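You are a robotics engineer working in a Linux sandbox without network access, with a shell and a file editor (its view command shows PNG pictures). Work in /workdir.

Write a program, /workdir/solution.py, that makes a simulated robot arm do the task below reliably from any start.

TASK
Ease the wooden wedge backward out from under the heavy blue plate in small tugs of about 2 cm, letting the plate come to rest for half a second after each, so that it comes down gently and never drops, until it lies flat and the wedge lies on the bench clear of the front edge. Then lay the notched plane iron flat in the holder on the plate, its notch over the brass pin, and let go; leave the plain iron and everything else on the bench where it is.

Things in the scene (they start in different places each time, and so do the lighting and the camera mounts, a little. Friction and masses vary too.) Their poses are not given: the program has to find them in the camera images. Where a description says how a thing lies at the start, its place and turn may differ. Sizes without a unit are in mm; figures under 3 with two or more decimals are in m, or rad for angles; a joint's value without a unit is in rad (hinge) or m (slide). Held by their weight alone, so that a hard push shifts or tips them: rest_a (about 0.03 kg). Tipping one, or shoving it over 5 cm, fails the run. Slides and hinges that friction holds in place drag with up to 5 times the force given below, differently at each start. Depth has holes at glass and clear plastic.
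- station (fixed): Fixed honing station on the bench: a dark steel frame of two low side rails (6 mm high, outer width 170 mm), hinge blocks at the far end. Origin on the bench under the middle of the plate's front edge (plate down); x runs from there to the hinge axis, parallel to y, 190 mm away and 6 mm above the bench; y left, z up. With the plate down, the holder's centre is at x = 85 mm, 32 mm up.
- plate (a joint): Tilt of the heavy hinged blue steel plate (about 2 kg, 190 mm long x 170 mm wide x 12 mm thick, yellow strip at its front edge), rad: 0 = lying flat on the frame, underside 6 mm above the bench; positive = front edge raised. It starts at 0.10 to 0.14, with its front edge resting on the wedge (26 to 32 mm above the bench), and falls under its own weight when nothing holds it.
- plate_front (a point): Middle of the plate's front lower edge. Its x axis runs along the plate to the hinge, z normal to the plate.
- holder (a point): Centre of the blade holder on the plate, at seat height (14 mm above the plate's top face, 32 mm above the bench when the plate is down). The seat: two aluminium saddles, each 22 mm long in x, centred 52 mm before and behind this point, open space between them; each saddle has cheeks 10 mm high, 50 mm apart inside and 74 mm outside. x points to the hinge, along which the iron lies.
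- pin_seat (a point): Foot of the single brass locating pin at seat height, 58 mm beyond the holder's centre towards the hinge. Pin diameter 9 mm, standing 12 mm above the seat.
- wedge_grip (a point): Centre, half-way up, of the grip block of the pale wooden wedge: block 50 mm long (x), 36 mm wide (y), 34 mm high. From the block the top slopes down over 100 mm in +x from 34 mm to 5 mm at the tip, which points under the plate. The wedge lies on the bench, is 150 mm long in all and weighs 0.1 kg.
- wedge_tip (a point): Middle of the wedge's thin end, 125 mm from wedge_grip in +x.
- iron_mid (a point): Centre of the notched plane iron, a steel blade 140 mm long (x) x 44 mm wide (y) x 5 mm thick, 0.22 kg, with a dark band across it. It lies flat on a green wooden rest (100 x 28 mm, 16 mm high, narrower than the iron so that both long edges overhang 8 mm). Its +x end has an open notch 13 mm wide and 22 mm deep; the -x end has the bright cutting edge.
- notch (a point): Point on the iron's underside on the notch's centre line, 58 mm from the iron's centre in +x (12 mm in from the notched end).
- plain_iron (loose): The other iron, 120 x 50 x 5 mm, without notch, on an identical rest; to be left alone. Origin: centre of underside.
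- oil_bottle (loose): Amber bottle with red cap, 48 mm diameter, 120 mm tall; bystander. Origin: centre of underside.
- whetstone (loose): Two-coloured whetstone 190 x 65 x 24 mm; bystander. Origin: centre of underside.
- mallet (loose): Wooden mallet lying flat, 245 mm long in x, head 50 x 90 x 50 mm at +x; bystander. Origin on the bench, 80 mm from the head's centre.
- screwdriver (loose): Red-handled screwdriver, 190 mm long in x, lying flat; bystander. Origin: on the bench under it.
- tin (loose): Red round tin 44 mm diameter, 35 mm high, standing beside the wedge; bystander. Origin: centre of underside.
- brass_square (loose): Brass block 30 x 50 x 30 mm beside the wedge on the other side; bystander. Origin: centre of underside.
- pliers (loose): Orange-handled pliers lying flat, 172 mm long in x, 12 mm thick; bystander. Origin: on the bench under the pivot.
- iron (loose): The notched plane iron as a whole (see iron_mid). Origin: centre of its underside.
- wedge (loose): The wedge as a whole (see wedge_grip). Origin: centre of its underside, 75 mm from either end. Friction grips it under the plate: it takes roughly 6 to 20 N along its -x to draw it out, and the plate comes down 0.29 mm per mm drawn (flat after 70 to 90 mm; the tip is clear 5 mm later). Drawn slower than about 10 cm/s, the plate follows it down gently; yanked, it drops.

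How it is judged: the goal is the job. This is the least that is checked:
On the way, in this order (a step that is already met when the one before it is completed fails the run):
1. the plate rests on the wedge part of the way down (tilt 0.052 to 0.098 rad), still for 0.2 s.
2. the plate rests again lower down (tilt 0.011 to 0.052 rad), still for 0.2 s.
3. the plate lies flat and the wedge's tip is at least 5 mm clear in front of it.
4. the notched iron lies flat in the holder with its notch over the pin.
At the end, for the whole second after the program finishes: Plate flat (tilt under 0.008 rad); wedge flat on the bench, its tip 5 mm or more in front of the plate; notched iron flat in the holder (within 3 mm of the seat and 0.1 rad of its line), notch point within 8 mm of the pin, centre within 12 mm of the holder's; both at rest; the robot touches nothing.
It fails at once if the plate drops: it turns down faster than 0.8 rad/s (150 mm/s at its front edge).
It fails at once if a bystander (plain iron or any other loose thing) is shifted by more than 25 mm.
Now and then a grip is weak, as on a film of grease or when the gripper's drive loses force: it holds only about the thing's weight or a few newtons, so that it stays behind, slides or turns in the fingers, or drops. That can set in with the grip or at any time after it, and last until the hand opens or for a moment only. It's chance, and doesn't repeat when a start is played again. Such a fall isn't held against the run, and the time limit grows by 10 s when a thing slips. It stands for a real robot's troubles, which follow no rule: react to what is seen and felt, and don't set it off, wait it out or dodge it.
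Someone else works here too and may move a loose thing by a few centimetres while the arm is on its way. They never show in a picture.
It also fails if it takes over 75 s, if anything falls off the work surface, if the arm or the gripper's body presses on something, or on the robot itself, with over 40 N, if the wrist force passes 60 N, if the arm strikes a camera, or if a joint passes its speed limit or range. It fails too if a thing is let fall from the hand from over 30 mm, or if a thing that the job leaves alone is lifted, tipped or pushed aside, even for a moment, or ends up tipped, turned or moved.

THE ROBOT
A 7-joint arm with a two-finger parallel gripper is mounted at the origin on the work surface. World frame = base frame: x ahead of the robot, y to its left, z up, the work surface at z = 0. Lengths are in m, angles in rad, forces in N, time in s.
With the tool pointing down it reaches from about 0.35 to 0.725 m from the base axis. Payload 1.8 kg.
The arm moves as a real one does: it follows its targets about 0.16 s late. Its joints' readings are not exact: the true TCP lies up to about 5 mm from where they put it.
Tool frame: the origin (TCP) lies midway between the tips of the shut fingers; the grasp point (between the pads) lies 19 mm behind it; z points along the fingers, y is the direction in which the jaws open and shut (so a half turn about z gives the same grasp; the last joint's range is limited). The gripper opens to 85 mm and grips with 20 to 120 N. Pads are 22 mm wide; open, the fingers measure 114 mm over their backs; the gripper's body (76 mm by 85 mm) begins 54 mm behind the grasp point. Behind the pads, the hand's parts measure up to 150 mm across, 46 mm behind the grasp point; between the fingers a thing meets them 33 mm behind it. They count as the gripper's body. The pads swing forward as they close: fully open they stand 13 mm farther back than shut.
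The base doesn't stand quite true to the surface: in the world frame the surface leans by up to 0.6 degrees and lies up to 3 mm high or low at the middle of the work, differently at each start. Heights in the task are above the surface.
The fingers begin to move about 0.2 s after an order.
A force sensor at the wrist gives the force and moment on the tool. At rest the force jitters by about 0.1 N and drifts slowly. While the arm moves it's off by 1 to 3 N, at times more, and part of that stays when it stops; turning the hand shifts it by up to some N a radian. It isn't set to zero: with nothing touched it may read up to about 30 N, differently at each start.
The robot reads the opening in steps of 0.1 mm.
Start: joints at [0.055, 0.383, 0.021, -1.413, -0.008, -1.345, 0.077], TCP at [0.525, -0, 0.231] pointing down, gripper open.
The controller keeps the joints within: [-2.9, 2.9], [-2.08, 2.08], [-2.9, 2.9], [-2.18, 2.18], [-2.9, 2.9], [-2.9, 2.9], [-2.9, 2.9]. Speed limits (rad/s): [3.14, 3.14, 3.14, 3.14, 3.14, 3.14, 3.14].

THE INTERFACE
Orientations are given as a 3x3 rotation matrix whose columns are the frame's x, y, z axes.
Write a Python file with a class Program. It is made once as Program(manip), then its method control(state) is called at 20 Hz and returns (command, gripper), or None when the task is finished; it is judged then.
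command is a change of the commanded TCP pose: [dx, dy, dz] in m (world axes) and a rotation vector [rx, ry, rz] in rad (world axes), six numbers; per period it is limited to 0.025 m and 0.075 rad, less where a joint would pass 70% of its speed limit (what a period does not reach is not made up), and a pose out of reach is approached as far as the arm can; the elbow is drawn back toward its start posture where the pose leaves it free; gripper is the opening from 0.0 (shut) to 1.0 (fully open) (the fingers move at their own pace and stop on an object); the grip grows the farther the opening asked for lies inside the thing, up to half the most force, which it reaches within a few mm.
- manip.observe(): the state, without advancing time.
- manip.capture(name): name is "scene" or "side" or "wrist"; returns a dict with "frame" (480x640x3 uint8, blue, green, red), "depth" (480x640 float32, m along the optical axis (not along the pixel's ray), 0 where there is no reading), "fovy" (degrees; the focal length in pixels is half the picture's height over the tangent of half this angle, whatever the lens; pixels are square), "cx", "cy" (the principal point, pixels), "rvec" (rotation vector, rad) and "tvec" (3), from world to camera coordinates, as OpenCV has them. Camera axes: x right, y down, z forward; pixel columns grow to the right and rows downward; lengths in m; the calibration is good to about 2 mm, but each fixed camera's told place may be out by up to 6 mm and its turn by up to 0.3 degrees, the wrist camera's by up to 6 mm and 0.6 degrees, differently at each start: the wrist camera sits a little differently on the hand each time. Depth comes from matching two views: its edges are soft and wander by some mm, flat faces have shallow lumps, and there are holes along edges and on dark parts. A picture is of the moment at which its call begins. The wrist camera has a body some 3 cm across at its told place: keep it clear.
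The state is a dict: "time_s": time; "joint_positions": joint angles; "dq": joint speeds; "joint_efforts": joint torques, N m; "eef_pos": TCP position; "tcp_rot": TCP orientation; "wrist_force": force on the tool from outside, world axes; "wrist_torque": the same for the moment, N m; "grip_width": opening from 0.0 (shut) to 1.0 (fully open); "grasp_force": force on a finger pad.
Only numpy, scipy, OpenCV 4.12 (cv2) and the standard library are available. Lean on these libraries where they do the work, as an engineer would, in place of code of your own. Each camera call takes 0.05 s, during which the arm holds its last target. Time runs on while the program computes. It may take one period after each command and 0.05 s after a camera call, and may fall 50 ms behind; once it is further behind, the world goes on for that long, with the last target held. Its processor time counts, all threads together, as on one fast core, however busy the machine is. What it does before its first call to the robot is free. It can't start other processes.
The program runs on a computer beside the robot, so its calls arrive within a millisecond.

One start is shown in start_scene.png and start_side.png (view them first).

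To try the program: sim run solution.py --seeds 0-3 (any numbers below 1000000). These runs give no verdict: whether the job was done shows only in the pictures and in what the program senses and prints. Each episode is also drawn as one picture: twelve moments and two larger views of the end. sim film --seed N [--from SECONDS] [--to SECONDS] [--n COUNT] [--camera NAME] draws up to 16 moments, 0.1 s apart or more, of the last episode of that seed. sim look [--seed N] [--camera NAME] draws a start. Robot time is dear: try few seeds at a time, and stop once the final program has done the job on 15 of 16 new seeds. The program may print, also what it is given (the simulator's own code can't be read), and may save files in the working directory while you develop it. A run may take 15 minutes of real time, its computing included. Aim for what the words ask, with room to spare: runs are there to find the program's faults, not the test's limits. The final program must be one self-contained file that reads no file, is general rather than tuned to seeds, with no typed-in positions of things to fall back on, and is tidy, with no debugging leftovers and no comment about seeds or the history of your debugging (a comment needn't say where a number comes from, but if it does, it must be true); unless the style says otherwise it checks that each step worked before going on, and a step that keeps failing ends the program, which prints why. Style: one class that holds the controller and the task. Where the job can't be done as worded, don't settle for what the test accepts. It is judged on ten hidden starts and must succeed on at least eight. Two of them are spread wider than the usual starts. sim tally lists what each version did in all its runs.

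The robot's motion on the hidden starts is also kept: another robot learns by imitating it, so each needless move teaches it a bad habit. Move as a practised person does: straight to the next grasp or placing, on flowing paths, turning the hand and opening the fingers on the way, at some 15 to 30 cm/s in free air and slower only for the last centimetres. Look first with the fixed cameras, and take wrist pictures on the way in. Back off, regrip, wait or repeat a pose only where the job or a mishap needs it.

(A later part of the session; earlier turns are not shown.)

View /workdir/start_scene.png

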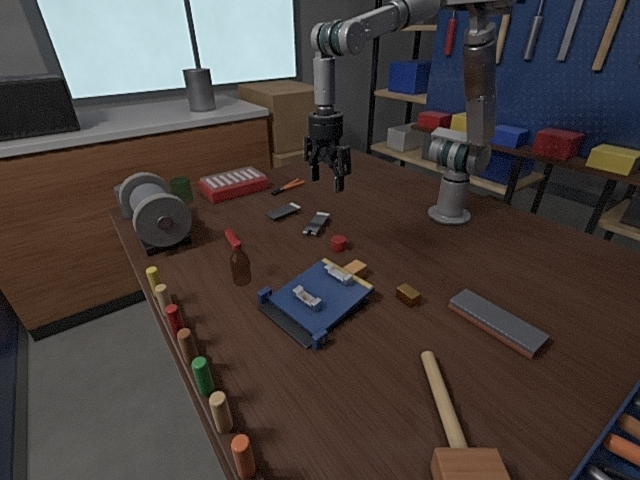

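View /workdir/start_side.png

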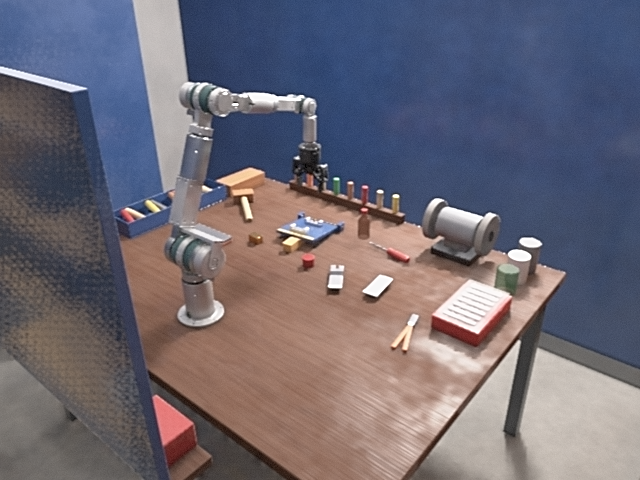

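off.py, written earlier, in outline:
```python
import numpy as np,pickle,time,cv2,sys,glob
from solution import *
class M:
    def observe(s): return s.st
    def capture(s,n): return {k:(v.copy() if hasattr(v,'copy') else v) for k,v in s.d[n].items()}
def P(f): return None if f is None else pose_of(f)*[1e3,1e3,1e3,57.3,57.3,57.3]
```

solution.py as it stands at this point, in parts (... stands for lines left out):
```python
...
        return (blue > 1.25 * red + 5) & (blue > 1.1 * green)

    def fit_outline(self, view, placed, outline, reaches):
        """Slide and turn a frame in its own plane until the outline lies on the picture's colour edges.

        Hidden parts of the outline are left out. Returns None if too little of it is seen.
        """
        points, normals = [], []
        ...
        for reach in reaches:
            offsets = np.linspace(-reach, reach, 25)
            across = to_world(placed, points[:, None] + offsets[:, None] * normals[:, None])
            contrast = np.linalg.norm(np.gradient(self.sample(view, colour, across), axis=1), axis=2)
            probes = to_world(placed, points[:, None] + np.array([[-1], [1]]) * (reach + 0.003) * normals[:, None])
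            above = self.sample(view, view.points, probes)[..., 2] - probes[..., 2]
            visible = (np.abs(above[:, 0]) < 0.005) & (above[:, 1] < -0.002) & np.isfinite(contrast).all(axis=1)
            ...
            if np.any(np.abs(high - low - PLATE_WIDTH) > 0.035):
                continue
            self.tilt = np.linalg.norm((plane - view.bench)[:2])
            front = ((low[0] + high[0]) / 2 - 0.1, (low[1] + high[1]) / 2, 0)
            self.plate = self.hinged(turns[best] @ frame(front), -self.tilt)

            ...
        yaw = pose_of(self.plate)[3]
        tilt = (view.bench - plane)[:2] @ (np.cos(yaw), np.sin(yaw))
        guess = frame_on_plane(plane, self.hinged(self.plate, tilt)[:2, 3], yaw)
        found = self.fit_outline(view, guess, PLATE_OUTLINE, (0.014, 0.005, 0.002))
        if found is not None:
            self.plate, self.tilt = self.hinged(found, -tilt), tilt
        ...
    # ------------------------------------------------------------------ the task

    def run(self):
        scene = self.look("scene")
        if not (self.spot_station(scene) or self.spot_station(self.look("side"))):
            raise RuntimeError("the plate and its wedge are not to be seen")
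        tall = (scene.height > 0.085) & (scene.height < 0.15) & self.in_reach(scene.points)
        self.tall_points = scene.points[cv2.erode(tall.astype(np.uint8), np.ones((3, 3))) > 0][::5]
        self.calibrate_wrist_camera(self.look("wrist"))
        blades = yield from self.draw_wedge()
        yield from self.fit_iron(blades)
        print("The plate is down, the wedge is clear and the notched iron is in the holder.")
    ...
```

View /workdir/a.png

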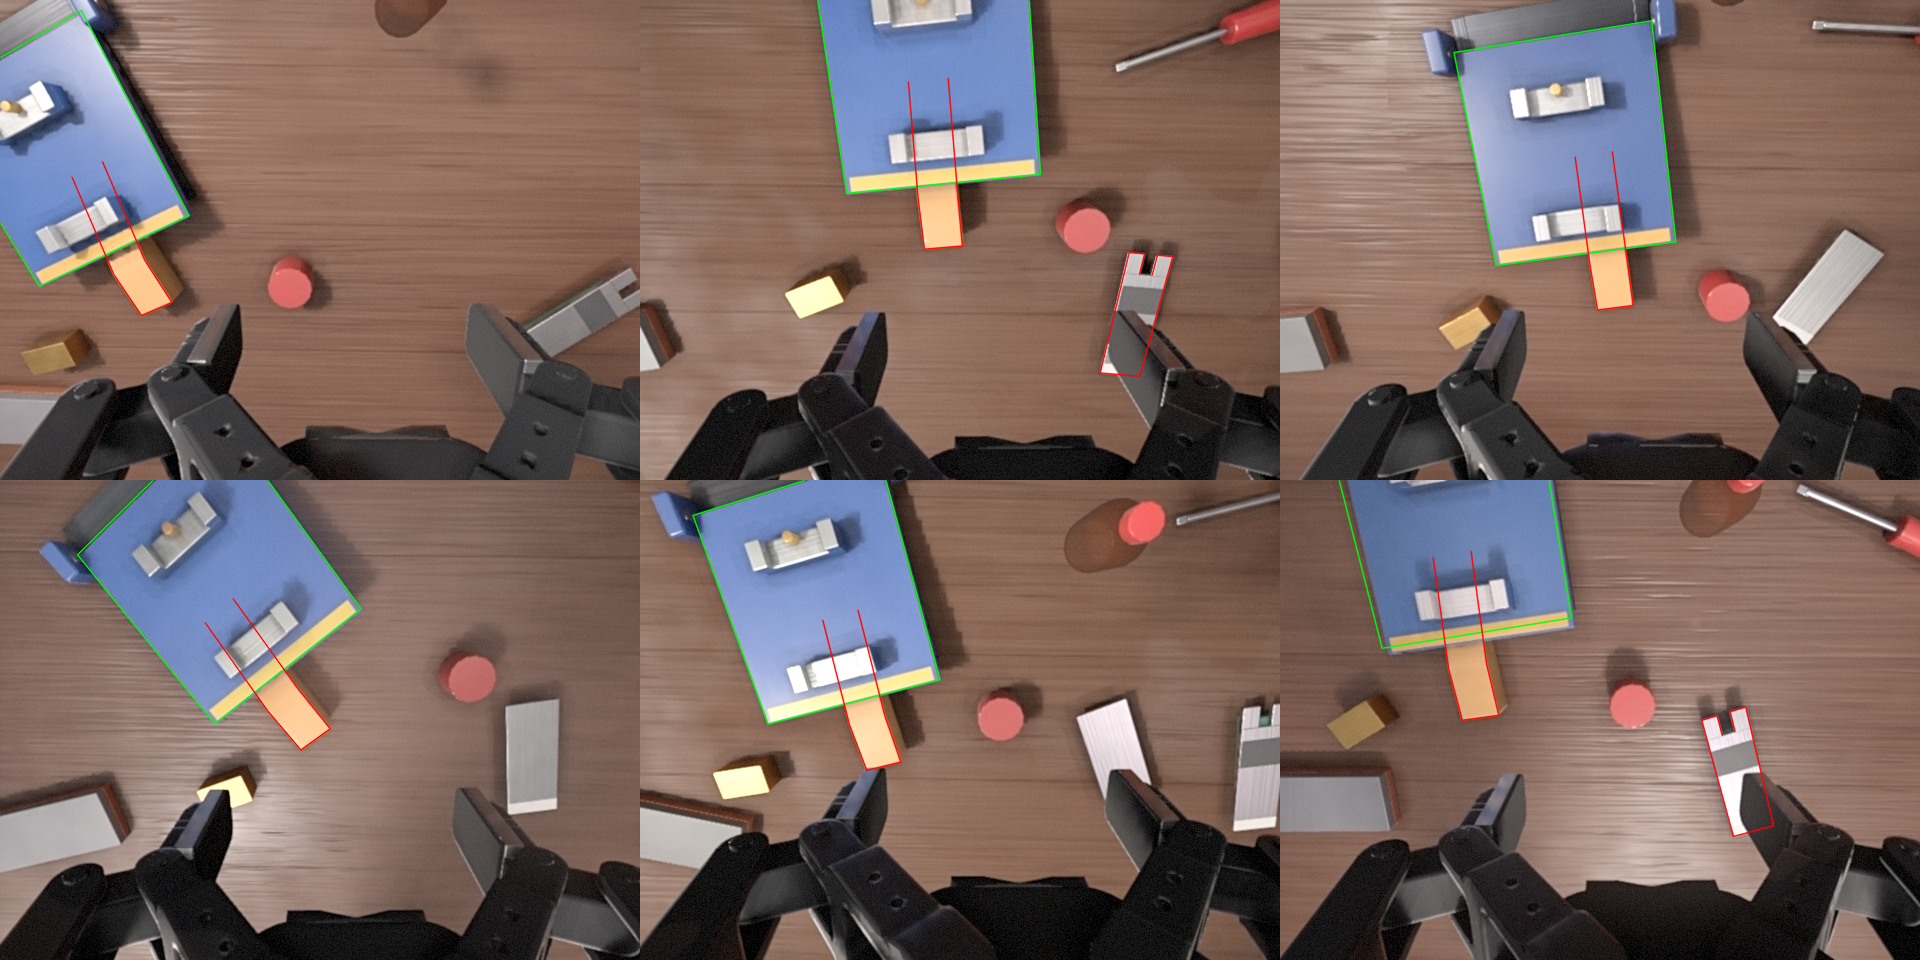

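```bash
cd /workdir; python3 - <<'E'
s=open('solution.py').read()
s=s.replace("""            contrast = np.linalg.norm(np.gradient(self.sample(view, colour, across), axis=1), axis=2)
""","""            image = colour if reach < 0.005 else view.points
            contrast = np.linalg.norm(np.gradient(self.sample(view, image, across), axis=1), axis=2)
""")
s=s.replace("""until the outline lies on the picture's colour edges.

        Hidden parts""","""until the outline lies on the picture's edges.

        Wide searches go by depth, narrow ones by colour. Hidden parts""")
s=s.replace("(0.014, 0.005, 0.002)","(0.014, 0.004, 0.002)")
s=s.replace("front = ((low[0] + high[0]) / 2 - 0.1,","front = (high[0] - PLATE_LENGTH,")
s=s.replace("""        scene = self.look("scene")
        if not (self.spot_station(scene) or self.spot_station(self.look("side"))):
""","""        scene = self.look("scene")
        self.calibrate_wrist_camera(self.look("wrist"))
        wrist = self.look("wrist")
        if not (self.spot_station(scene) or self.spot_station(wrist)):
""").replace("""        self.calibrate_wrist_camera(self.look("wrist"))
        blades""","""        self.aim_at_wedge(wrist)
        blades""")
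open('solution.py','w').write(s)
E
python3 off.py | head -24 | grep -v iron
cat > devtail.py <<'E'

import pickle, os, time
_Base = Program
def _P(f): return None if f is None else np.round(pose_of(f)*[1e3,1e3,1e3,57.3,57.3,57.3],1).tolist()
class _Rec:
    def __init__(s,m): s.m=m; s.pics=[]
    def observe(s): s.st=s.m.observe(); return s.st
    def capture(s,n):
        c=s.m.capture(n); s.pics.append((n,s.st,c)); return c
class Program(_Base):
    def __init__(s,m):
        s.rec=_Rec(m); super().__init__(s.rec); s.log=[]; s.ev=[]
    def say(s,*a): s.ev.append('%.2f #%d '%(s.state['time_s'],len(s.rec.pics)-1)+' '.join(map(str,a)))
    def control(s,st):
        r=super().control(st); s.log.append((st,s.reference(),s.opening))
        if r is None:
            name='r%d_%d'%(s.plate[0,3]*100,s.plate[1,3]*100) if s.plate is not None else 'rX'
            name+='_%d'%(int.from_bytes(os.urandom(2),'big'))
            pickle.dump(dict(log=s.log,pics=s.rec.pics,ev=s.ev,mount=s.mount_error),open(f'data/{name}.pkl','wb'))
            open(f'data/{name}.txt','w').write('\n'.join(s.ev)+'\n')
            print(name,'end iron vs seat',_P(np.linalg.inv(s.seat())@s.iron) if s.iron is not None else None,'tilt %.4f'%s.tilt,'wedge clear %.1f'%(1e3*(WEDGE_CLEARANCE-s.still_to_draw())),
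              'grips',[e.split()[-2] for e in s.ev if ' grip ' in e],'misses',[e.split()[1]+e.split()[2] for e in s.ev if 'False' in e])
        return r
    def measure_plate(s,v): r=super().measure_plate(v); s.say('plate',r,_P(s.plate),round(s.tilt,3)); return r
    def measure_wedge(s,v): r=super().measure_wedge(v); s.say('wedge',r,_P(s.wedge),'inhand',_P(np.linalg.inv(v.hand)@s.wedge)); return r
    def measure_iron(s,v): r=super().measure_iron(v); s.say('iron',r,_P(s.iron),'inhand',_P(np.linalg.inv(v.hand)@s.iron),'seat',_P(np.linalg.inv(s.seat())@s.iron)); return r
    def spot_irons(s,v): r=super().spot_irons(v); s.say('blades',[_P(b) for b in r]); return r
    def grip(s,w):
        r=yield from super().grip(w); s.say('grip',r,round(s.width()*1e3,1),round(float(s.state['grasp_force']))); return r
    def release(s,w):
        s.say('release',_P(s.hand)); yield from super().release(w)
    def halt(s): s.say('HALT',_P(s.hand)); super().halt()
E
cat solution.py devtail.py > dev.py; sim run dev.py --seeds 0-1; cat data/r*.txt
```

```text
0 False None None None
0 True [471.7 220.   14.5  26.1  -0.6  -0.2] 0.12211669993577107 [431.4 200.1  30.1  26.1  -0.6  -0.2]
  mount [ 2.  -0.7  2.9] bench -4.240313255839223
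   True [472.8 221.4  14.6  25.4  -0.3   0.3] 0.11857243449948932 True [434.7 201.4  30.8  24.9  -0.2   0.2]
1 True [562.9  84.4  14.8 -23.9   0.1   1.9] 0.14194248095677905 [556.6  93.1  31.  -23.9   0.1   1.9]
1 True [537.4  37.6  26.1   7.    0.2   0.4] 0.13030176838136553 [501.3  43.7  42.3   7.    0.2   0.4]
  mount [-1.7 -2.1  1.6] bench 0.882425906315347
   True [542.2  40.3  18.7   6.1   0.3   0.7] 0.13434445103064732 True [508.5  43.3  35.3   5.3   0.3   0.7]
2 True [467.   50.8  27.6   6.   -0.5   0.4] 0.12923322156482805 [448.2  15.2  43.2   6.   -0.5   0.4]
2 True [474.5  40.4  13.1   9.6  -0.2   0.8] 0.12929310952750728 [439.7  18.9  28.8   9.6  -0.2   0.8]
  mount [-3.  -1.3 -0.2] bench -2.6194420787266863
   True [476.9  36.4  15.1   8.2   0.1   0. ] 0.12893815730190208 True [444.2  11.1  31.5   8.3   0.2   0. ]
3 False None None None
3 True [534.   51.9  12.9  37.4   0.3   0.1] 0.11816523938476564 [488.   40.7  29.1  37.4   0.3   0.1]
  mount [-0.8  3.5  1.3] bench -2.772223015404094
   True [534.4  51.7  14.3  38.2   0.7   0.5] 0.11919622813897578 True [487.3  41.4  31.4  38.1   0.7   0.6]
4 True [497.  154.8  23.5   3.9  -0.4   2.4] 0.13812084823765824 [455.7 107.9  37.3   3.9  -0.4   2.4]
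4 True [497.7 126.6  21.9  16.3   0.    0.2] 0.11819278251922243 [456.5 110.3  37.9  16.3   0.    0.2]
  mount [ 5.4 -1.4 -2.5] bench -3.0721127213409383
   True [497.  127.2  15.4  15.1   0.2   0.4] 0.11758744965156347 True [456.  110.4  31.8  15.3   0.2   0.4]
seed 0: ran (18.3 s)
  peaks (forces smoothed over 0.04 s; joint_speed as a share of its limit): {'wrist_N': 10.19, 'joint_speed': 0.22}
  printed:
    The plate is down, the wedge is clear and the notched iron is in the holder.
    r54_3_62434 end iron vs seat [1.0, 0.1, 0.2, 0.1, -0.1, -0.0] tilt 0.0002 wedge clear 14.0 grips ['34.7', '41.8'] misses ['#14iron', '#19plate']
seed 1: ran (20.35 s)
  peaks (forces smoothed over 0.04 s; joint_speed as a share of its limit): {'wrist_N': 7.72, 'joint_speed': 0.25}
  printed:
    The plate is down, the wedge is clear and the notched iron is in the holder.
    r53_5_13438 end iron vs seat [-0.4, 0.3, 0.2, -0.2, -0.1, -0.0] tilt 0.0005 wedge clear 13.2 grips ['34.8', '41.9'] misses []
seed 0 drawn, picture: /workdir/pics/film_9_0.png
seed 1 drawn, picture: /workdir/pics/film_9_1.png
2 run
0.10 #2 plate True [534.3, 51.8, 14.3, 38.1, 0.7, 0.6] 0.119
0.10 #2 wedge True [487.2, 41.2, 31.5, 38.1, 0.7, 0.6] inhand [-33.7, 32.0, -198.6, 37.7, 0.8, -0.3]
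0.65 #3 plate True [534.3, 51.8, 14.4, 38.1, 0.7, 0.5] 0.119
0.65 #3 wedge True [487.1, 41.2, 31.5, 38.2, 0.7, 0.6] inhand [-27.9, 37.4, -176.8, 31.8, 0.9, 0.3]
1.15 #4 plate True [534.5, 51.8, 14.3, 38.2, 0.7, 0.5] 0.119
1.15 #4 wedge True [487.2, 41.0, 31.6, 38.2, 0.8, 0.5] inhand [-1.0, 12.1, -95.0, 8.6, 0.5, -0.0]
1.55 #5 plate True [534.6, 51.8, 14.4, 38.2, 0.8, 0.5] 0.12
1.55 #5 wedge True [487.5, 41.1, 31.7, 38.1, 0.8, 0.5] inhand [-0.2, -1.1, -29.6, 0.2, 0.3, -0.1]
2.10 #6 plate True [535.0, 51.4, 14.7, 38.3, 0.8, 0.5] 0.119
2.10 #6 wedge True [487.4, 41.0, 31.9, 38.2, 0.8, 0.5] inhand [0.1, -0.1, 18.5, -0.1, -0.0, 0.0]
2.75 #6 grip True 34.8 63
3.65 #7 wedge True [476.8, 32.2, 32.1, 37.9, 0.8, 0.5] inhand [1.0, 0.0, 25.9, 0.2, 0.3, 0.1]
5.05 #8 wedge True [458.7, 19.1, 32.3, 38.2, 0.8, 0.5] inhand [1.0, 0.1, 25.9, 0.1, 0.1, 0.0]
6.45 #9 wedge True [440.7, 5.0, 32.6, 38.4, 0.8, 0.5] inhand [0.8, 0.2, 25.8, 0.0, -0.1, -0.0]
7.85 #10 wedge True [426.0, -6.8, 32.8, 38.2, 0.8, 0.5] inhand [0.6, 0.2, 25.5, 0.0, -0.1, -0.0]
9.25 #11 wedge True [412.1, -18.8, 33.0, 38.1, 0.8, 0.5] inhand [0.4, 0.1, 25.3, 0.0, 0.0, 0.0]
9.80 #13 blades [[392.7, -377.0, 16.6, 9.9, 0.4, 0.2], [455.8, -189.6, 14.3, 14.3, 0.7, 0.1]]
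9.80 #13 release [411.1, -18.9, 7.7, 38.1, 0.8, 0.5]
11.65 #14 iron True [396.2, -365.3, 19.6, 7.1, 0.9, 0.3] inhand [-47.8, -115.5, -66.5, -13.6, 0.4, 0.2] seat [-452.1, -241.2, -16.8, -31.1, -0.0, 0.2]
12.15 #15 iron True [396.5, -365.1, 19.4, 7.1, 0.8, 0.3] inhand [3.6, -12.2, -67.6, -3.1, 0.2, 0.6] seat [-451.8, -241.2, -16.9, -31.2, -0.1, 0.3]
12.55 #16 iron True [396.7, -365.1, 19.5, 7.1, 0.8, 0.3] inhand [-0.9, 0.7, -35.8, -0.1, 0.2, 0.1] seat [-451.6, -241.3, -16.8, -31.1, -0.1, 0.2]
13.10 #17 iron True [397.1, -365.1, 19.6, 7.2, 0.8, 0.3] inhand [0.5, -0.2, 8.5, 0.0, -0.1, -0.1] seat [-451.3, -241.5, -16.8, -31.1, -0.2, 0.2]
13.75 #17 grip True 41.9 61
16.10 #18 plate True [534.4, 51.4, 15.1, 38.3, 0.8, 0.5] 0.0
16.10 #18 iron True [576.0, 54.2, 82.2, 34.8, 0.6, 0.9] inhand [0.0, 0.2, 16.5, 0.1, -0.1, 0.2] seat [-51.5, -22.9, 48.8, -3.5, -0.2, 0.4]
16.65 #19 plate True [533.0, 50.8, 15.3, 38.1, 0.8, 0.5] -0.0
16.65 #19 iron True [599.8, 104.2, 65.5, 38.3, 0.8, 0.8] inhand [0.2, 0.3, 16.4, 0.1, -0.1, 0.2] seat [-0.2, 1.3, 32.4, 0.2, -0.0, 0.3]
18.10 #19 release [600.1, 103.0, 16.8, 37.9, 0.9, 0.3]
19.00 #20 plate True [533.2, 50.5, 15.2, 38.2, 0.8, 0.5] 0.0
19.00 #20 iron True [599.8, 103.1, 33.2, 38.0, 0.7, 0.5] inhand [1.6, 1.0, -42.6, 0.1, -0.4, 0.3] seat [-0.4, 0.3, 0.2, -0.2, -0.1, -0.0]
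0.10 #2 plate True [542.3, 40.6, 18.5, 6.2, 0.3, 0.8] 0.135
0.10 #2 wedge True [508.5, 43.7, 35.2, 5.7, 0.3, 0.7] inhand [-14.1, 36.1, -194.6, 5.1, 0.2, 0.2]
0.40 #3 plate True [542.2, 40.8, 18.5, 6.1, 0.3, 0.7] 0.135
0.40 #3 wedge True [508.6, 43.8, 35.2, 6.0, 0.3, 0.7] inhand [-15.6, 38.0, -192.9, 5.5, 0.4, 0.4]
0.90 #4 plate True [542.5, 40.2, 18.4, 6.2, 0.3, 0.7] 0.135
0.90 #4 wedge True [508.5, 43.3, 35.2, 5.9, 0.4, 0.7] inhand [-4.4, 15.6, -107.4, 2.3, 0.3, 0.3]
1.30 #5 plate True [542.6, 39.7, 18.4, 6.2, 0.3, 0.7] 0.135
1.30 #5 wedge True [508.7, 42.7, 35.2, 6.0, 0.4, 0.7] inhand [0.2, -1.4, -28.9, 0.0, 0.1, -0.0]
1.85 #6 plate True [542.6, 38.7, 18.6, 6.5, 0.3, 0.8] 0.134
1.85 #6 wedge True [508.6, 42.4, 35.4, 6.1, 0.4, 0.7] inhand [0.0, -0.7, 18.5, 0.1, -0.0, 0.0]
2.50 #6 grip True 34.7 64
3.40 #7 wedge True [492.0, 39.8, 35.4, 6.3, 0.4, 0.8] inhand [0.2, 0.1, 25.5, 0.1, 0.5, 0.2]
4.80 #8 wedge True [469.6, 37.2, 35.6, 6.2, 0.4, 0.7] inhand [0.2, 0.1, 25.5, 0.1, 0.5, 0.2]
6.20 #9 wedge True [447.3, 34.8, 35.7, 6.2, 0.4, 0.7] inhand [0.3, 0.1, 25.5, 0.1, 0.4, 0.2]
7.60 #10 wedge True [424.8, 32.5, 35.8, 6.1, 0.4, 0.7] inhand [0.2, 0.1, 25.5, 0.1, 0.4, 0.2]
9.00 #11 wedge True [402.3, 30.0, 35.9, 6.1, 0.4, 0.7] inhand [0.2, 0.0, 25.4, 0.1, 0.4, 0.2]
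9.55 #13 blades [[406.4, -151.5, 20.9, -7.1, 0.3, 0.5], [448.2, -354.3, 26.1, 23.6, 0.1, 0.6]]
9.55 #13 release [401.7, 30.1, 10.5, 6.0, -0.0, 0.6]
10.55 #14 iron False [406.4, -151.5, 20.9, -7.1, 0.3, 0.5] inhand [-4.4, -166.7, -53.2, -11.8, -0.4, -0.3] seat [-241.8, -173.6, -15.2, -13.5, -0.2, -0.2]
11.05 #15 iron True [403.7, -157.0, 21.2, -4.9, 0.4, 0.8] inhand [4.3, -54.3, -62.7, -1.5, 0.1, 0.2] seat [-245.1, -178.7, -14.8, -11.4, -0.1, 0.0]
11.50 #16 iron True [403.8, -157.0, 21.6, -4.8, 0.4, 0.8] inhand [-0.1, 2.2, -34.5, 0.5, 0.2, 0.3] seat [-245.0, -178.7, -14.4, -11.3, -0.1, 0.0]
12.05 #17 iron True [404.0, -157.4, 21.7, -4.8, 0.3, 0.8] inhand [0.2, -0.8, 8.5, -0.0, -0.1, 0.0] seat [-244.9, -179.1, -14.4, -11.2, -0.1, 0.1]
12.70 #17 grip True 41.8 62
14.05 #18 plate True [542.3, 39.2, 19.4, 6.5, 0.4, 0.8] -0.0
14.05 #18 iron True [550.6, -21.2, 80.1, 2.5, 0.2, 1.0] inhand [-0.1, 0.4, 15.3, 0.1, -0.1, 0.1] seat [-84.0, -60.2, 42.5, -4.0, -0.2, 0.2]
14.60 #19 plate False [542.3, 39.2, 19.4, 6.5, 0.4, 0.8] -0.0
14.60 #19 iron True [621.4, 50.8, 67.0, 6.4, 0.4, 1.4] inhand [-0.1, 0.3, 15.3, 0.2, -0.0, 0.1] seat [-5.4, 3.2, 29.1, -0.1, -0.0, 0.6]
16.05 #19 release [627.0, 48.4, 22.6, 6.3, 0.4, 0.7]
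16.95 #20 plate True [541.0, 39.9, 19.1, 6.2, 0.4, 0.8] 0.0
16.95 #20 iron True [626.7, 49.0, 37.7, 6.3, 0.3, 0.8] inhand [1.2, 0.4, -43.6, -0.0, -0.3, 0.1] seat [1.0, 0.1, 0.2, 0.1, -0.1, -0.0]
```

View /workdir/pics/film_9_0.png

```bash
cd /workdir; cat > show.py <<'E'
from off import *
def load(n):
    d=pickle.load(open(glob.glob(f'data/{n}*.pkl')[0],'rb'));m=M();p=Program(m);p.mount_error=d['mount'];return d,m,p
def view(d,m,p,i):
    n,m.st,c=d['pics'][i];m.d={n:c};return p.look(n)
if __name__=='__main__':
    d,m,p=load(sys.argv[1])
    if sys.argv[2]=='log':
        f0=d['log'][0][0]['wrist_force']
        for st,ref,op in d['log'][::int(sys.argv[5]) if len(sys.argv)>5 else 1]:
            if float(sys.argv[3])<=st['time_s']<=float(sys.argv[4]): print('%.2f'%st['time_s'],ref[:3]*1e3,(st['eef_pos']-ref[:3])*1e3,st['wrist_force']-f0,'%.1f %.0f'%(st['grip_width']*85,st['grasp_force']))
    else:
        L=[]
        for i in sys.argv[2:]:
            v=view(d,m,p,int(i));h=cv2.applyColorMap(np.clip(np.nan_to_num(v.height)/.09*255,0,255).astype('u1'),cv2.COLORMAP_JET);h[np.isnan(v.height)]=0
            L.append(np.vstack([v.colour,h]))
        cv2.imwrite('a.png',np.hstack(L))
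E
python3 show.py r54_3 11 18 19 20;  python3 show.py r54_3 log 0 5 2; python3 show.py r54_3 log 9.4 19 2
```

View /workdir/a.png

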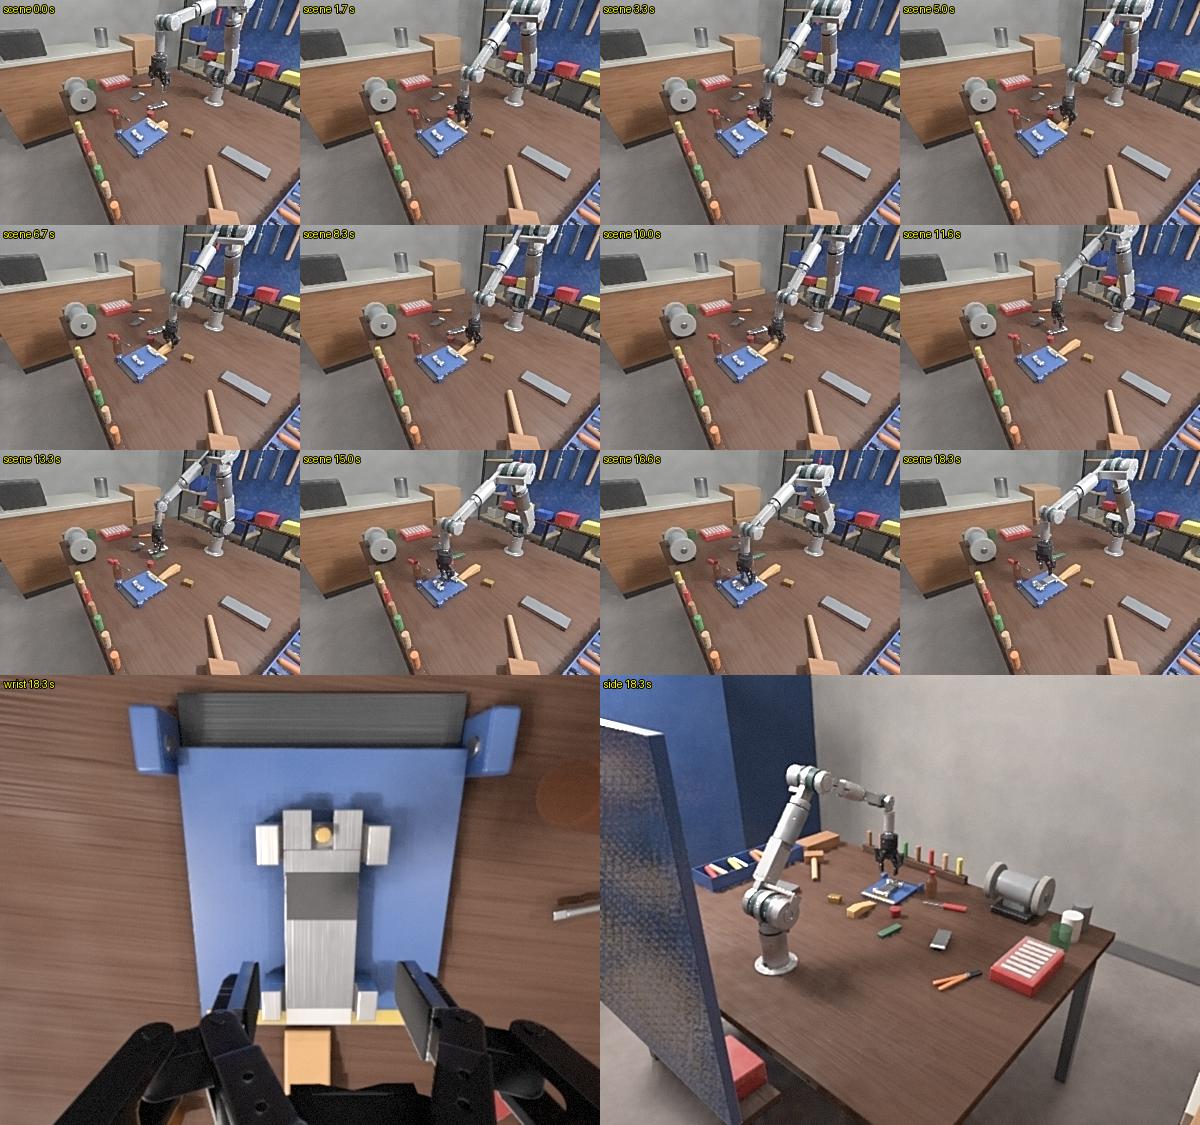

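```text
0.00 [525.    0.1 230.8] [-1.2  5.6 -1.3] [0. 0. 0.] 85.0 0
0.25 [524.5   1.4 226.7] [-0.7  4.6  2.8] [ 0.   0.2 -0.2] 85.0 0
0.35 [523.    5.4 214.3] [ 1.1  0.2 15. ] [0.1 0.9 0.8] 85.0 0
0.50 [520.4  12.1 193.8] [ 3.4 -6.7 27.9] [-0.1  0.3  0.1] 65.9 0
0.60 [517.3  20.5 167.8] [  5.1 -14.2  43.9] [-0.7 -0.3  0.9] 52.5 0
0.70 [514.   29.2 141. ] [  6.3 -19.6  51.5] [-0.9 -1.   0.8] 52.0 0
0.80 [511.2  36.6 115.7] [  6.  -18.3  52.3] [-0.8  0.5 -0.8] 52.0 0
0.90 [509.3  41.6  88.2] [  4.9 -14.5  54.3] [-1.  -0.6 -0.3] 52.0 0
1.05 [508.5  43.5  66. ] [ 1.7 -5.3 43.5] [-0.5  0.8  0.7] 52.0 0
1.15 [508.3  43.6  55.5] [ 1.9 -3.3 33.1] [ 0.5  0.7 -0.4] 52.0 0
1.25 [508.3  43.6  48.7] [ 0.6 -0.9 21.7] [-0.6  0.5 -0.7] 52.0 0
1.40 [508.3  43.5  39.4] [ 0.3  0.7 15.8] [-0.1  1.2 -0.8] 52.0 0
1.50 [508.4  43.5  29.1] [ 0.5  0.5 19.3] [0.1 0.8 0.2] 52.0 0
1.60 [508.4  43.3  19.7] [ 0.3  0.5 19.5] [-0.1  1.   0.3] 52.0 0
1.70 [508.5  43.1  13.1] [ 0.1  0.4 16.1] [-0.2  0.3 -0.2] 52.0 0
1.80 [508.5  43.    9.8] [-0.1  0.3 10.5] [-0.6  0.6 -0.5] 52.0 0
1.95 [508.5  42.9   9.3] [-0.1  0.2  3.1] [ 0.4  0.3 -0.5] 52.0 0
2.05 [508.4  42.7   9.4] [0.1 0.3 1.2] [ 0.1  0.3 -0.3] 52.0 0
2.15 [508.4  42.7   9.4] [0.1 0.2 0.6] [-0.3  0.5 -0.4] 52.0 0
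2.25 [508.4  42.7   9.4] [0.1 0.  0.5] [-0.3  0.4 -0.1] 52.0 0
2.35 [508.4  42.7   9.4] [ 0.  -0.   0.4] [-0.2  0.3 -0.1] 46.1 0
2.45 [508.4  42.7   9.4] [-0.2 -0.4  0.6] [-1.   0.9  7.9] 34.7 65
2.55 [507.9  42.6   9.4] [ 0.2 -0.3  0.6] [-0.4  0.4  2.1] 34.7 64
2.65 [505.3  42.4   9.4] [ 2.8 -0.1  0.6] [-0.2  0.6  2.9] 34.7 64
2.75 [500.6  41.9   9.4] [7.5 0.4 0.5] [0.  1.1 7.5] 34.7 64
2.85 [495.   41.3   9.5] [13.2  1.   0.4] [3.2 1.1 8.4] 34.7 64
2.95 [490.2  40.8   9.5] [14.1  0.8  0.4] [3.4 0.8 9.5] 34.7 64
3.05 [487.6  40.5   9.5] [11.7  0.3  0.4] [2.9 0.2 9.6] 34.7 64
3.15 [487.1  40.4   9.5] [ 8.  -0.1  0.4] [3.  0.5 8.7] 34.7 64
3.25 [487.1  40.4   9.5] [ 5.6 -0.4  0.4] [2.9 0.4 9.2] 34.7 64
3.35 [487.1  40.4   9.5] [ 4.8 -0.5  0.4] [2.9 0.4 9.3] 34.7 64
3.50 [487.1  40.4   9.5] [ 4.5 -0.5  0.5] [3.1 0.7 9.1] 34.7 64
3.60 [487.1  40.4   9.5] [ 4.5 -0.6  0.5] [3.1 0.6 8.6] 34.7 64
3.70 [487.1  40.4   9.5] [ 4.5 -0.5  0.5] [2.8 0.5 9.1] 34.7 64
3.80 [487.1  40.4   9.5] [ 4.3 -0.5  0.5] [2.6 0.6 8.2] 34.7 64
3.90 [487.1  40.4   9.5] [ 4.3 -0.6  0.5] [3.  0.3 7.5] 34.7 64
4.00 [485.6  40.3   9.5] [ 5.7 -0.4  0.5] [2.5 0.6 7.3] 34.7 64
4.10 [481.6  39.8   9.6] [9.4 0.  0.4] [3.2 0.5 9. ] 34.7 64
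4.20 [476.   39.2   9.6] [13.2  0.4  0.4] [3.6 0.3 9.6] 34.7 64
4.30 [470.3  38.6   9.6] [14.9  0.6  0.4] [3.3 0.4 9.5] 34.7 64
4.40 [466.4  38.1   9.7] [13.6  0.4  0.4] [2.4 0.8 9.1] 34.7 64
4.50 [464.9  38.    9.7] [10.   0.   0.4] [3.  0.6 8.6] 34.7 64
4.60 [464.8  38.    9.7] [ 6.6 -0.3  0.4] [3.  0.8 8.8] 34.7 64
4.70 [464.8  38.    9.7] [ 5.1 -0.5  0.4] [2.7 0.4 8.9] 34.7 64
4.80 [464.8  38.    9.7] [ 4.6 -0.6  0.4] [3.  0.6 8.7] 34.7 64
4.95 [464.8  38.    9.7] [ 4.5 -0.6  0.4] [3.2 0.6 8.6] 34.7 64
9.40 [398.   30.8  10.1] [ 3.8 -0.6  0.3] [1.8 0.3 8.2] 34.7 64
9.50 [398.   30.8  10.1] [ 3.8 -0.7  0.3] [1.6 0.3 7.9] 34.7 64
9.70 [398.   30.8  10.1] [ 3.7 -0.7  0.4] [1.7 0.2 7.6] 34.7 64
9.80 [398.   30.8  10.1] [ 3.7 -0.7  0.4] [1.8 0.3 7.2] 34.7 64
9.90 [398.   30.8  10.5] [-0.8 -0.2 -1. ] [-0.7 -0.4 -0.5] 47.9 0
10.00 [398.   30.8  17.7] [-0.  -0.2 -8.3] [-0.   0.1  0.1] 52.0 0
10.10 [398.   30.8  35.6] [ -1.1   0.1 -24.6] [ 0.5  0.2 -0.6] 52.0 0
10.20 [398.1  29.3  58.2] [ -4.9   1.2 -38.3] [-0.7  1.  -1.4] 59.9 0
10.30 [398.4  21.9  76.2] [ -4.4   8.5 -39.2] [-0.1 -0.2  0.2] 60.1 0
10.40 [399.1   6.5  83.6] [ -3.2  21.9 -26.8] [-0.8  1.   0.8] 60.1 0
10.50 [400.2 -16.7  84. ] [ -3.1  37.8 -11.9] [0.1 0.6 1.7] 60.1 0
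10.65 [401.5 -45.2  84. ] [-2.9 39.6 -2.7] [ 0.7 -1.5  1.3] 60.1 0
10.75 [402.8 -75.5  84. ] [-3.6 52.5 -0.2] [-0.3 -1.2  1.6] 60.1 0
10.85 [ 404.2 -104.    84. ] [-3.8 58.4  0.6] [-0.9 -0.8 -1.1] 60.1 0
10.95 [ 405.2 -127.1   81.4] [-3.4 51.6  3.6] [ 1.5 -0.7 -0.1] 60.1 0
11.05 [ 405.8 -142.7   69.9] [-2.8 39.6 14.6] [2.2 0.6 0.6] 60.1 0
11.20 [ 404.9 -152.5   58. ] [-1.3 20.1 20.4] [-0.8  1.1  0.1] 60.1 0
11.30 [ 403.7 -156.6   53.4] [ 0.5 14.3 16. ] [-0.4 -0.7  0.7] 60.1 0
11.40 [ 403.6 -156.8   48.5] [ 0.3  4.5 12.8] [ 0.8 -0.6 -0.7] 60.1 0
11.50 [ 403.6 -156.8   40.3] [ 0.2 -2.7 15.8] [-0.3 -1.5 -1. ] 60.1 0
11.65 [ 403.6 -156.8   30.3] [ 1.5  0.1 17. ] [ 0.5 -0.1  1.2] 60.1 0
11.75 [ 403.6 -156.8   20.3] [ 1.8  1.9 19.3] [ 0.9 -0.1  0.4] 60.1 0
11.85 [ 403.6 -156.8   12.2] [ 0.9  0.7 17.8] [-0.2 -0.6  0.6] 60.1 0
11.95 [ 403.7 -156.8    7.4] [ 0.4  0.6 13.2] [ 1.4 -0.4 -0.5] 60.1 0
12.05 [ 403.7 -156.8    5.7] [0.1 0.4 7.4] [ 0.2  0.4 -0.9] 60.1 0
12.20 [ 403.8 -157.     5.7] [-0.1  0.3  1.9] [ 0.4 -0.1  0.2] 60.1 0
12.30 [ 403.9 -157.1    5.7] [-0.1  0.2  0.8] [ 0.1  0.4 -0.2] 60.1 0
12.40 [ 403.9 -157.1    5.7] [0.  0.  0.5] [-0.   0.4  0.1] 60.1 0
12.50 [ 403.9 -157.1    5.7] [0.  0.1 0.3] [0.3 0.4 0.1] 60.1 0
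12.60 [ 403.9 -157.1    5.7] [0.  0.2 0.2] [0.5 0.4 0.1] 46.8 0
12.70 [ 403.9 -157.1    6.1] [ 0.1 -0.2  0.1] [0.4 0.5 6.7] 41.8 62
12.80 [ 403.9 -157.1   14. ] [ 0.1 -0.2 -7.9] [0.6 1.  8.6] 41.8 62
12.90 [ 403.9 -157.1   32. ] [ -0.7   0.3 -25.5] [ 1.3 -0.4 -3.8] 41.8 61
13.00 [ 405.  -156.1   51.5] [ -6.8   1.2 -36.9] [-0.9 -0.7 -2.5] 41.8 61
13.10 [ 408.9 -152.5   62.5] [ -9.6  -2.7 -31.8] [ 0.4  0.9 -2.6] 41.8 61
13.20 [ 416.8 -145.2   64. ] [-14.3  -9.8 -17. ] [-0.1  0.1 -0.9] 41.8 61
13.30 [ 429.2 -133.9   64. ] [-22.5 -19.1  -7.3] [ 0.7 -0.1 -2.3] 41.8 61
13.40 [ 445.8 -118.6   64. ] [-31.6 -27.4  -2.4] [-0.5 -0.5 -2.5] 41.8 61
13.50 [466.1 -99.9  64. ] [-36.3 -33.3   0.4] [-0.6  0.3 -2.4] 41.8 61
13.60 [489.1 -78.8  64. ] [-42.1 -38.7   0.9] [-0.6  0.3 -3.6] 41.8 61
13.70 [513.5 -56.3  64. ] [-46.2 -42.4   1. ] [-0.3 -0.3 -2.5] 41.8 61
13.80 [538.1 -33.8  64. ] [-48.  -44.1   1. ] [-1.2 -2.  -0.9] 41.8 61
13.90 [561.4 -12.4  64. ] [-47.2 -43.1   0.9] [-1.1 -1.1 -1.8] 41.8 61
14.00 [582.2   6.7  64. ] [-43.8 -39.6   0.8] [-0.9  1.  -0.3] 41.8 61
14.15 [599.4  22.6  64. ] [-27.8 -20.9   0.5] [ 1.4  3.6 -2.2] 41.8 61
14.25 [612.5  34.7  63.9] [-29.1 -21.5   0.6] [-1.2 -0.7 -2.1] 41.8 61
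14.35 [621.   42.8  57.4] [-21.8 -18.4   7. ] [ 0.1  0.6 -2.1] 41.8 61
14.45 [625.4  47.   47.6] [-13.2 -11.8  15.2] [ 0.2  0.5 -1.9] 41.8 61
14.55 [626.8  48.4  44.5] [-7.  -2.1 11.5] [ 0.9  0.5 -2.1] 41.8 61
14.70 [626.9  48.4  44.6] [-2.6  0.6  2.1] [ 0.1  0.3 -2.9] 41.8 61
14.80 [626.9  48.5  44.6] [-0.9 -0.6  0.9] [-0.2  0.4 -2.1] 41.8 61
14.90 [626.9  48.5  44.4] [-0.2 -1.1  0.8] [-0.3 -0.1 -2.2] 41.8 61
15.00 [626.9  48.5  43.3] [-0.1 -0.1  1.8] [-0.4  0.2 -2.3] 41.8 61
15.10 [626.9  48.5  40.9] [0.1 0.9 3.8] [-0.3  0.6 -1.7] 41.8 61
15.20 [626.9  48.5  37.5] [0.7 2.6 6.3] [-0.1  0.5 -2. ] 41.8 61
15.30 [626.9  48.5  33.4] [1.8 1.5 8.6] [-0.4  0.2 -2.2] 41.8 61
15.40 [626.9  48.5  29.2] [2.4 0.4 9.6] [-0.  -0.  -1.4] 41.8 61
15.50 [626.9  48.5  25.8] [1.3 0.4 8.4] [-0.1  0.  -1.7] 41.8 61
15.60 [626.9  48.5  23.4] [0.8 0.2 6.5] [ 0.3 -0.2 -2. ] 41.8 61
15.70 [626.9  48.5  22.3] [0.4 0.  4.1] [-0.1  0.3 -2.1] 41.8 61
15.80 [626.9  48.5  22.1] [0.2 0.  2. ] [-0.1  0.5 -2.3] 41.8 61
15.90 [626.9  48.5  22.1] [ 0.2 -0.   0.9] [-0.1  0.3 -2.3] 41.8 61
16.00 [626.9  48.5  22.1] [ 0.1 -0.1  0.6] [-0.1  0.4 -2. ] 41.8 61
16.10 [626.9  48.5  22.1] [ 0.1 -0.   0.4] [ 0.   0.4 -1.9] 41.8 61
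16.20 [626.9  48.5  22.1] [ 0.1 -0.   0.4] [-0.2  0.3 -2.1] 41.8 61
16.30 [626.9  48.5  22.1] [ 0.1 -0.1  0.5] [-0.2  0.2 -0.2] 47.8 0
16.40 [626.9  48.5  24.8] [ 0.1 -0.5 -2.2] [-0.8  0.1 -0.1] 59.8 0
16.50 [626.9  48.5  37.8] [ -0.   -0.3 -15.2] [-0.2  0.4 -0.1] 60.1 0
16.60 [626.9  48.5  59. ] [ -2.9  -0.2 -35. ] [-0.7 -0.1 -1.5] 60.1 0
16.70 [626.9  48.5  79.3] [ -4.7  -0.4 -42.1] [-1.   1.2 -0.8] 60.1 0
16.80 [626.9  48.5  90.5] [ -1.5  -0.6 -33.2] [1.  0.9 0.4] 60.1 0
16.90 [626.9  48.5  92.1] [ -1.   -0.5 -17.1] [1.  0.5 0.7] 60.1 0
```

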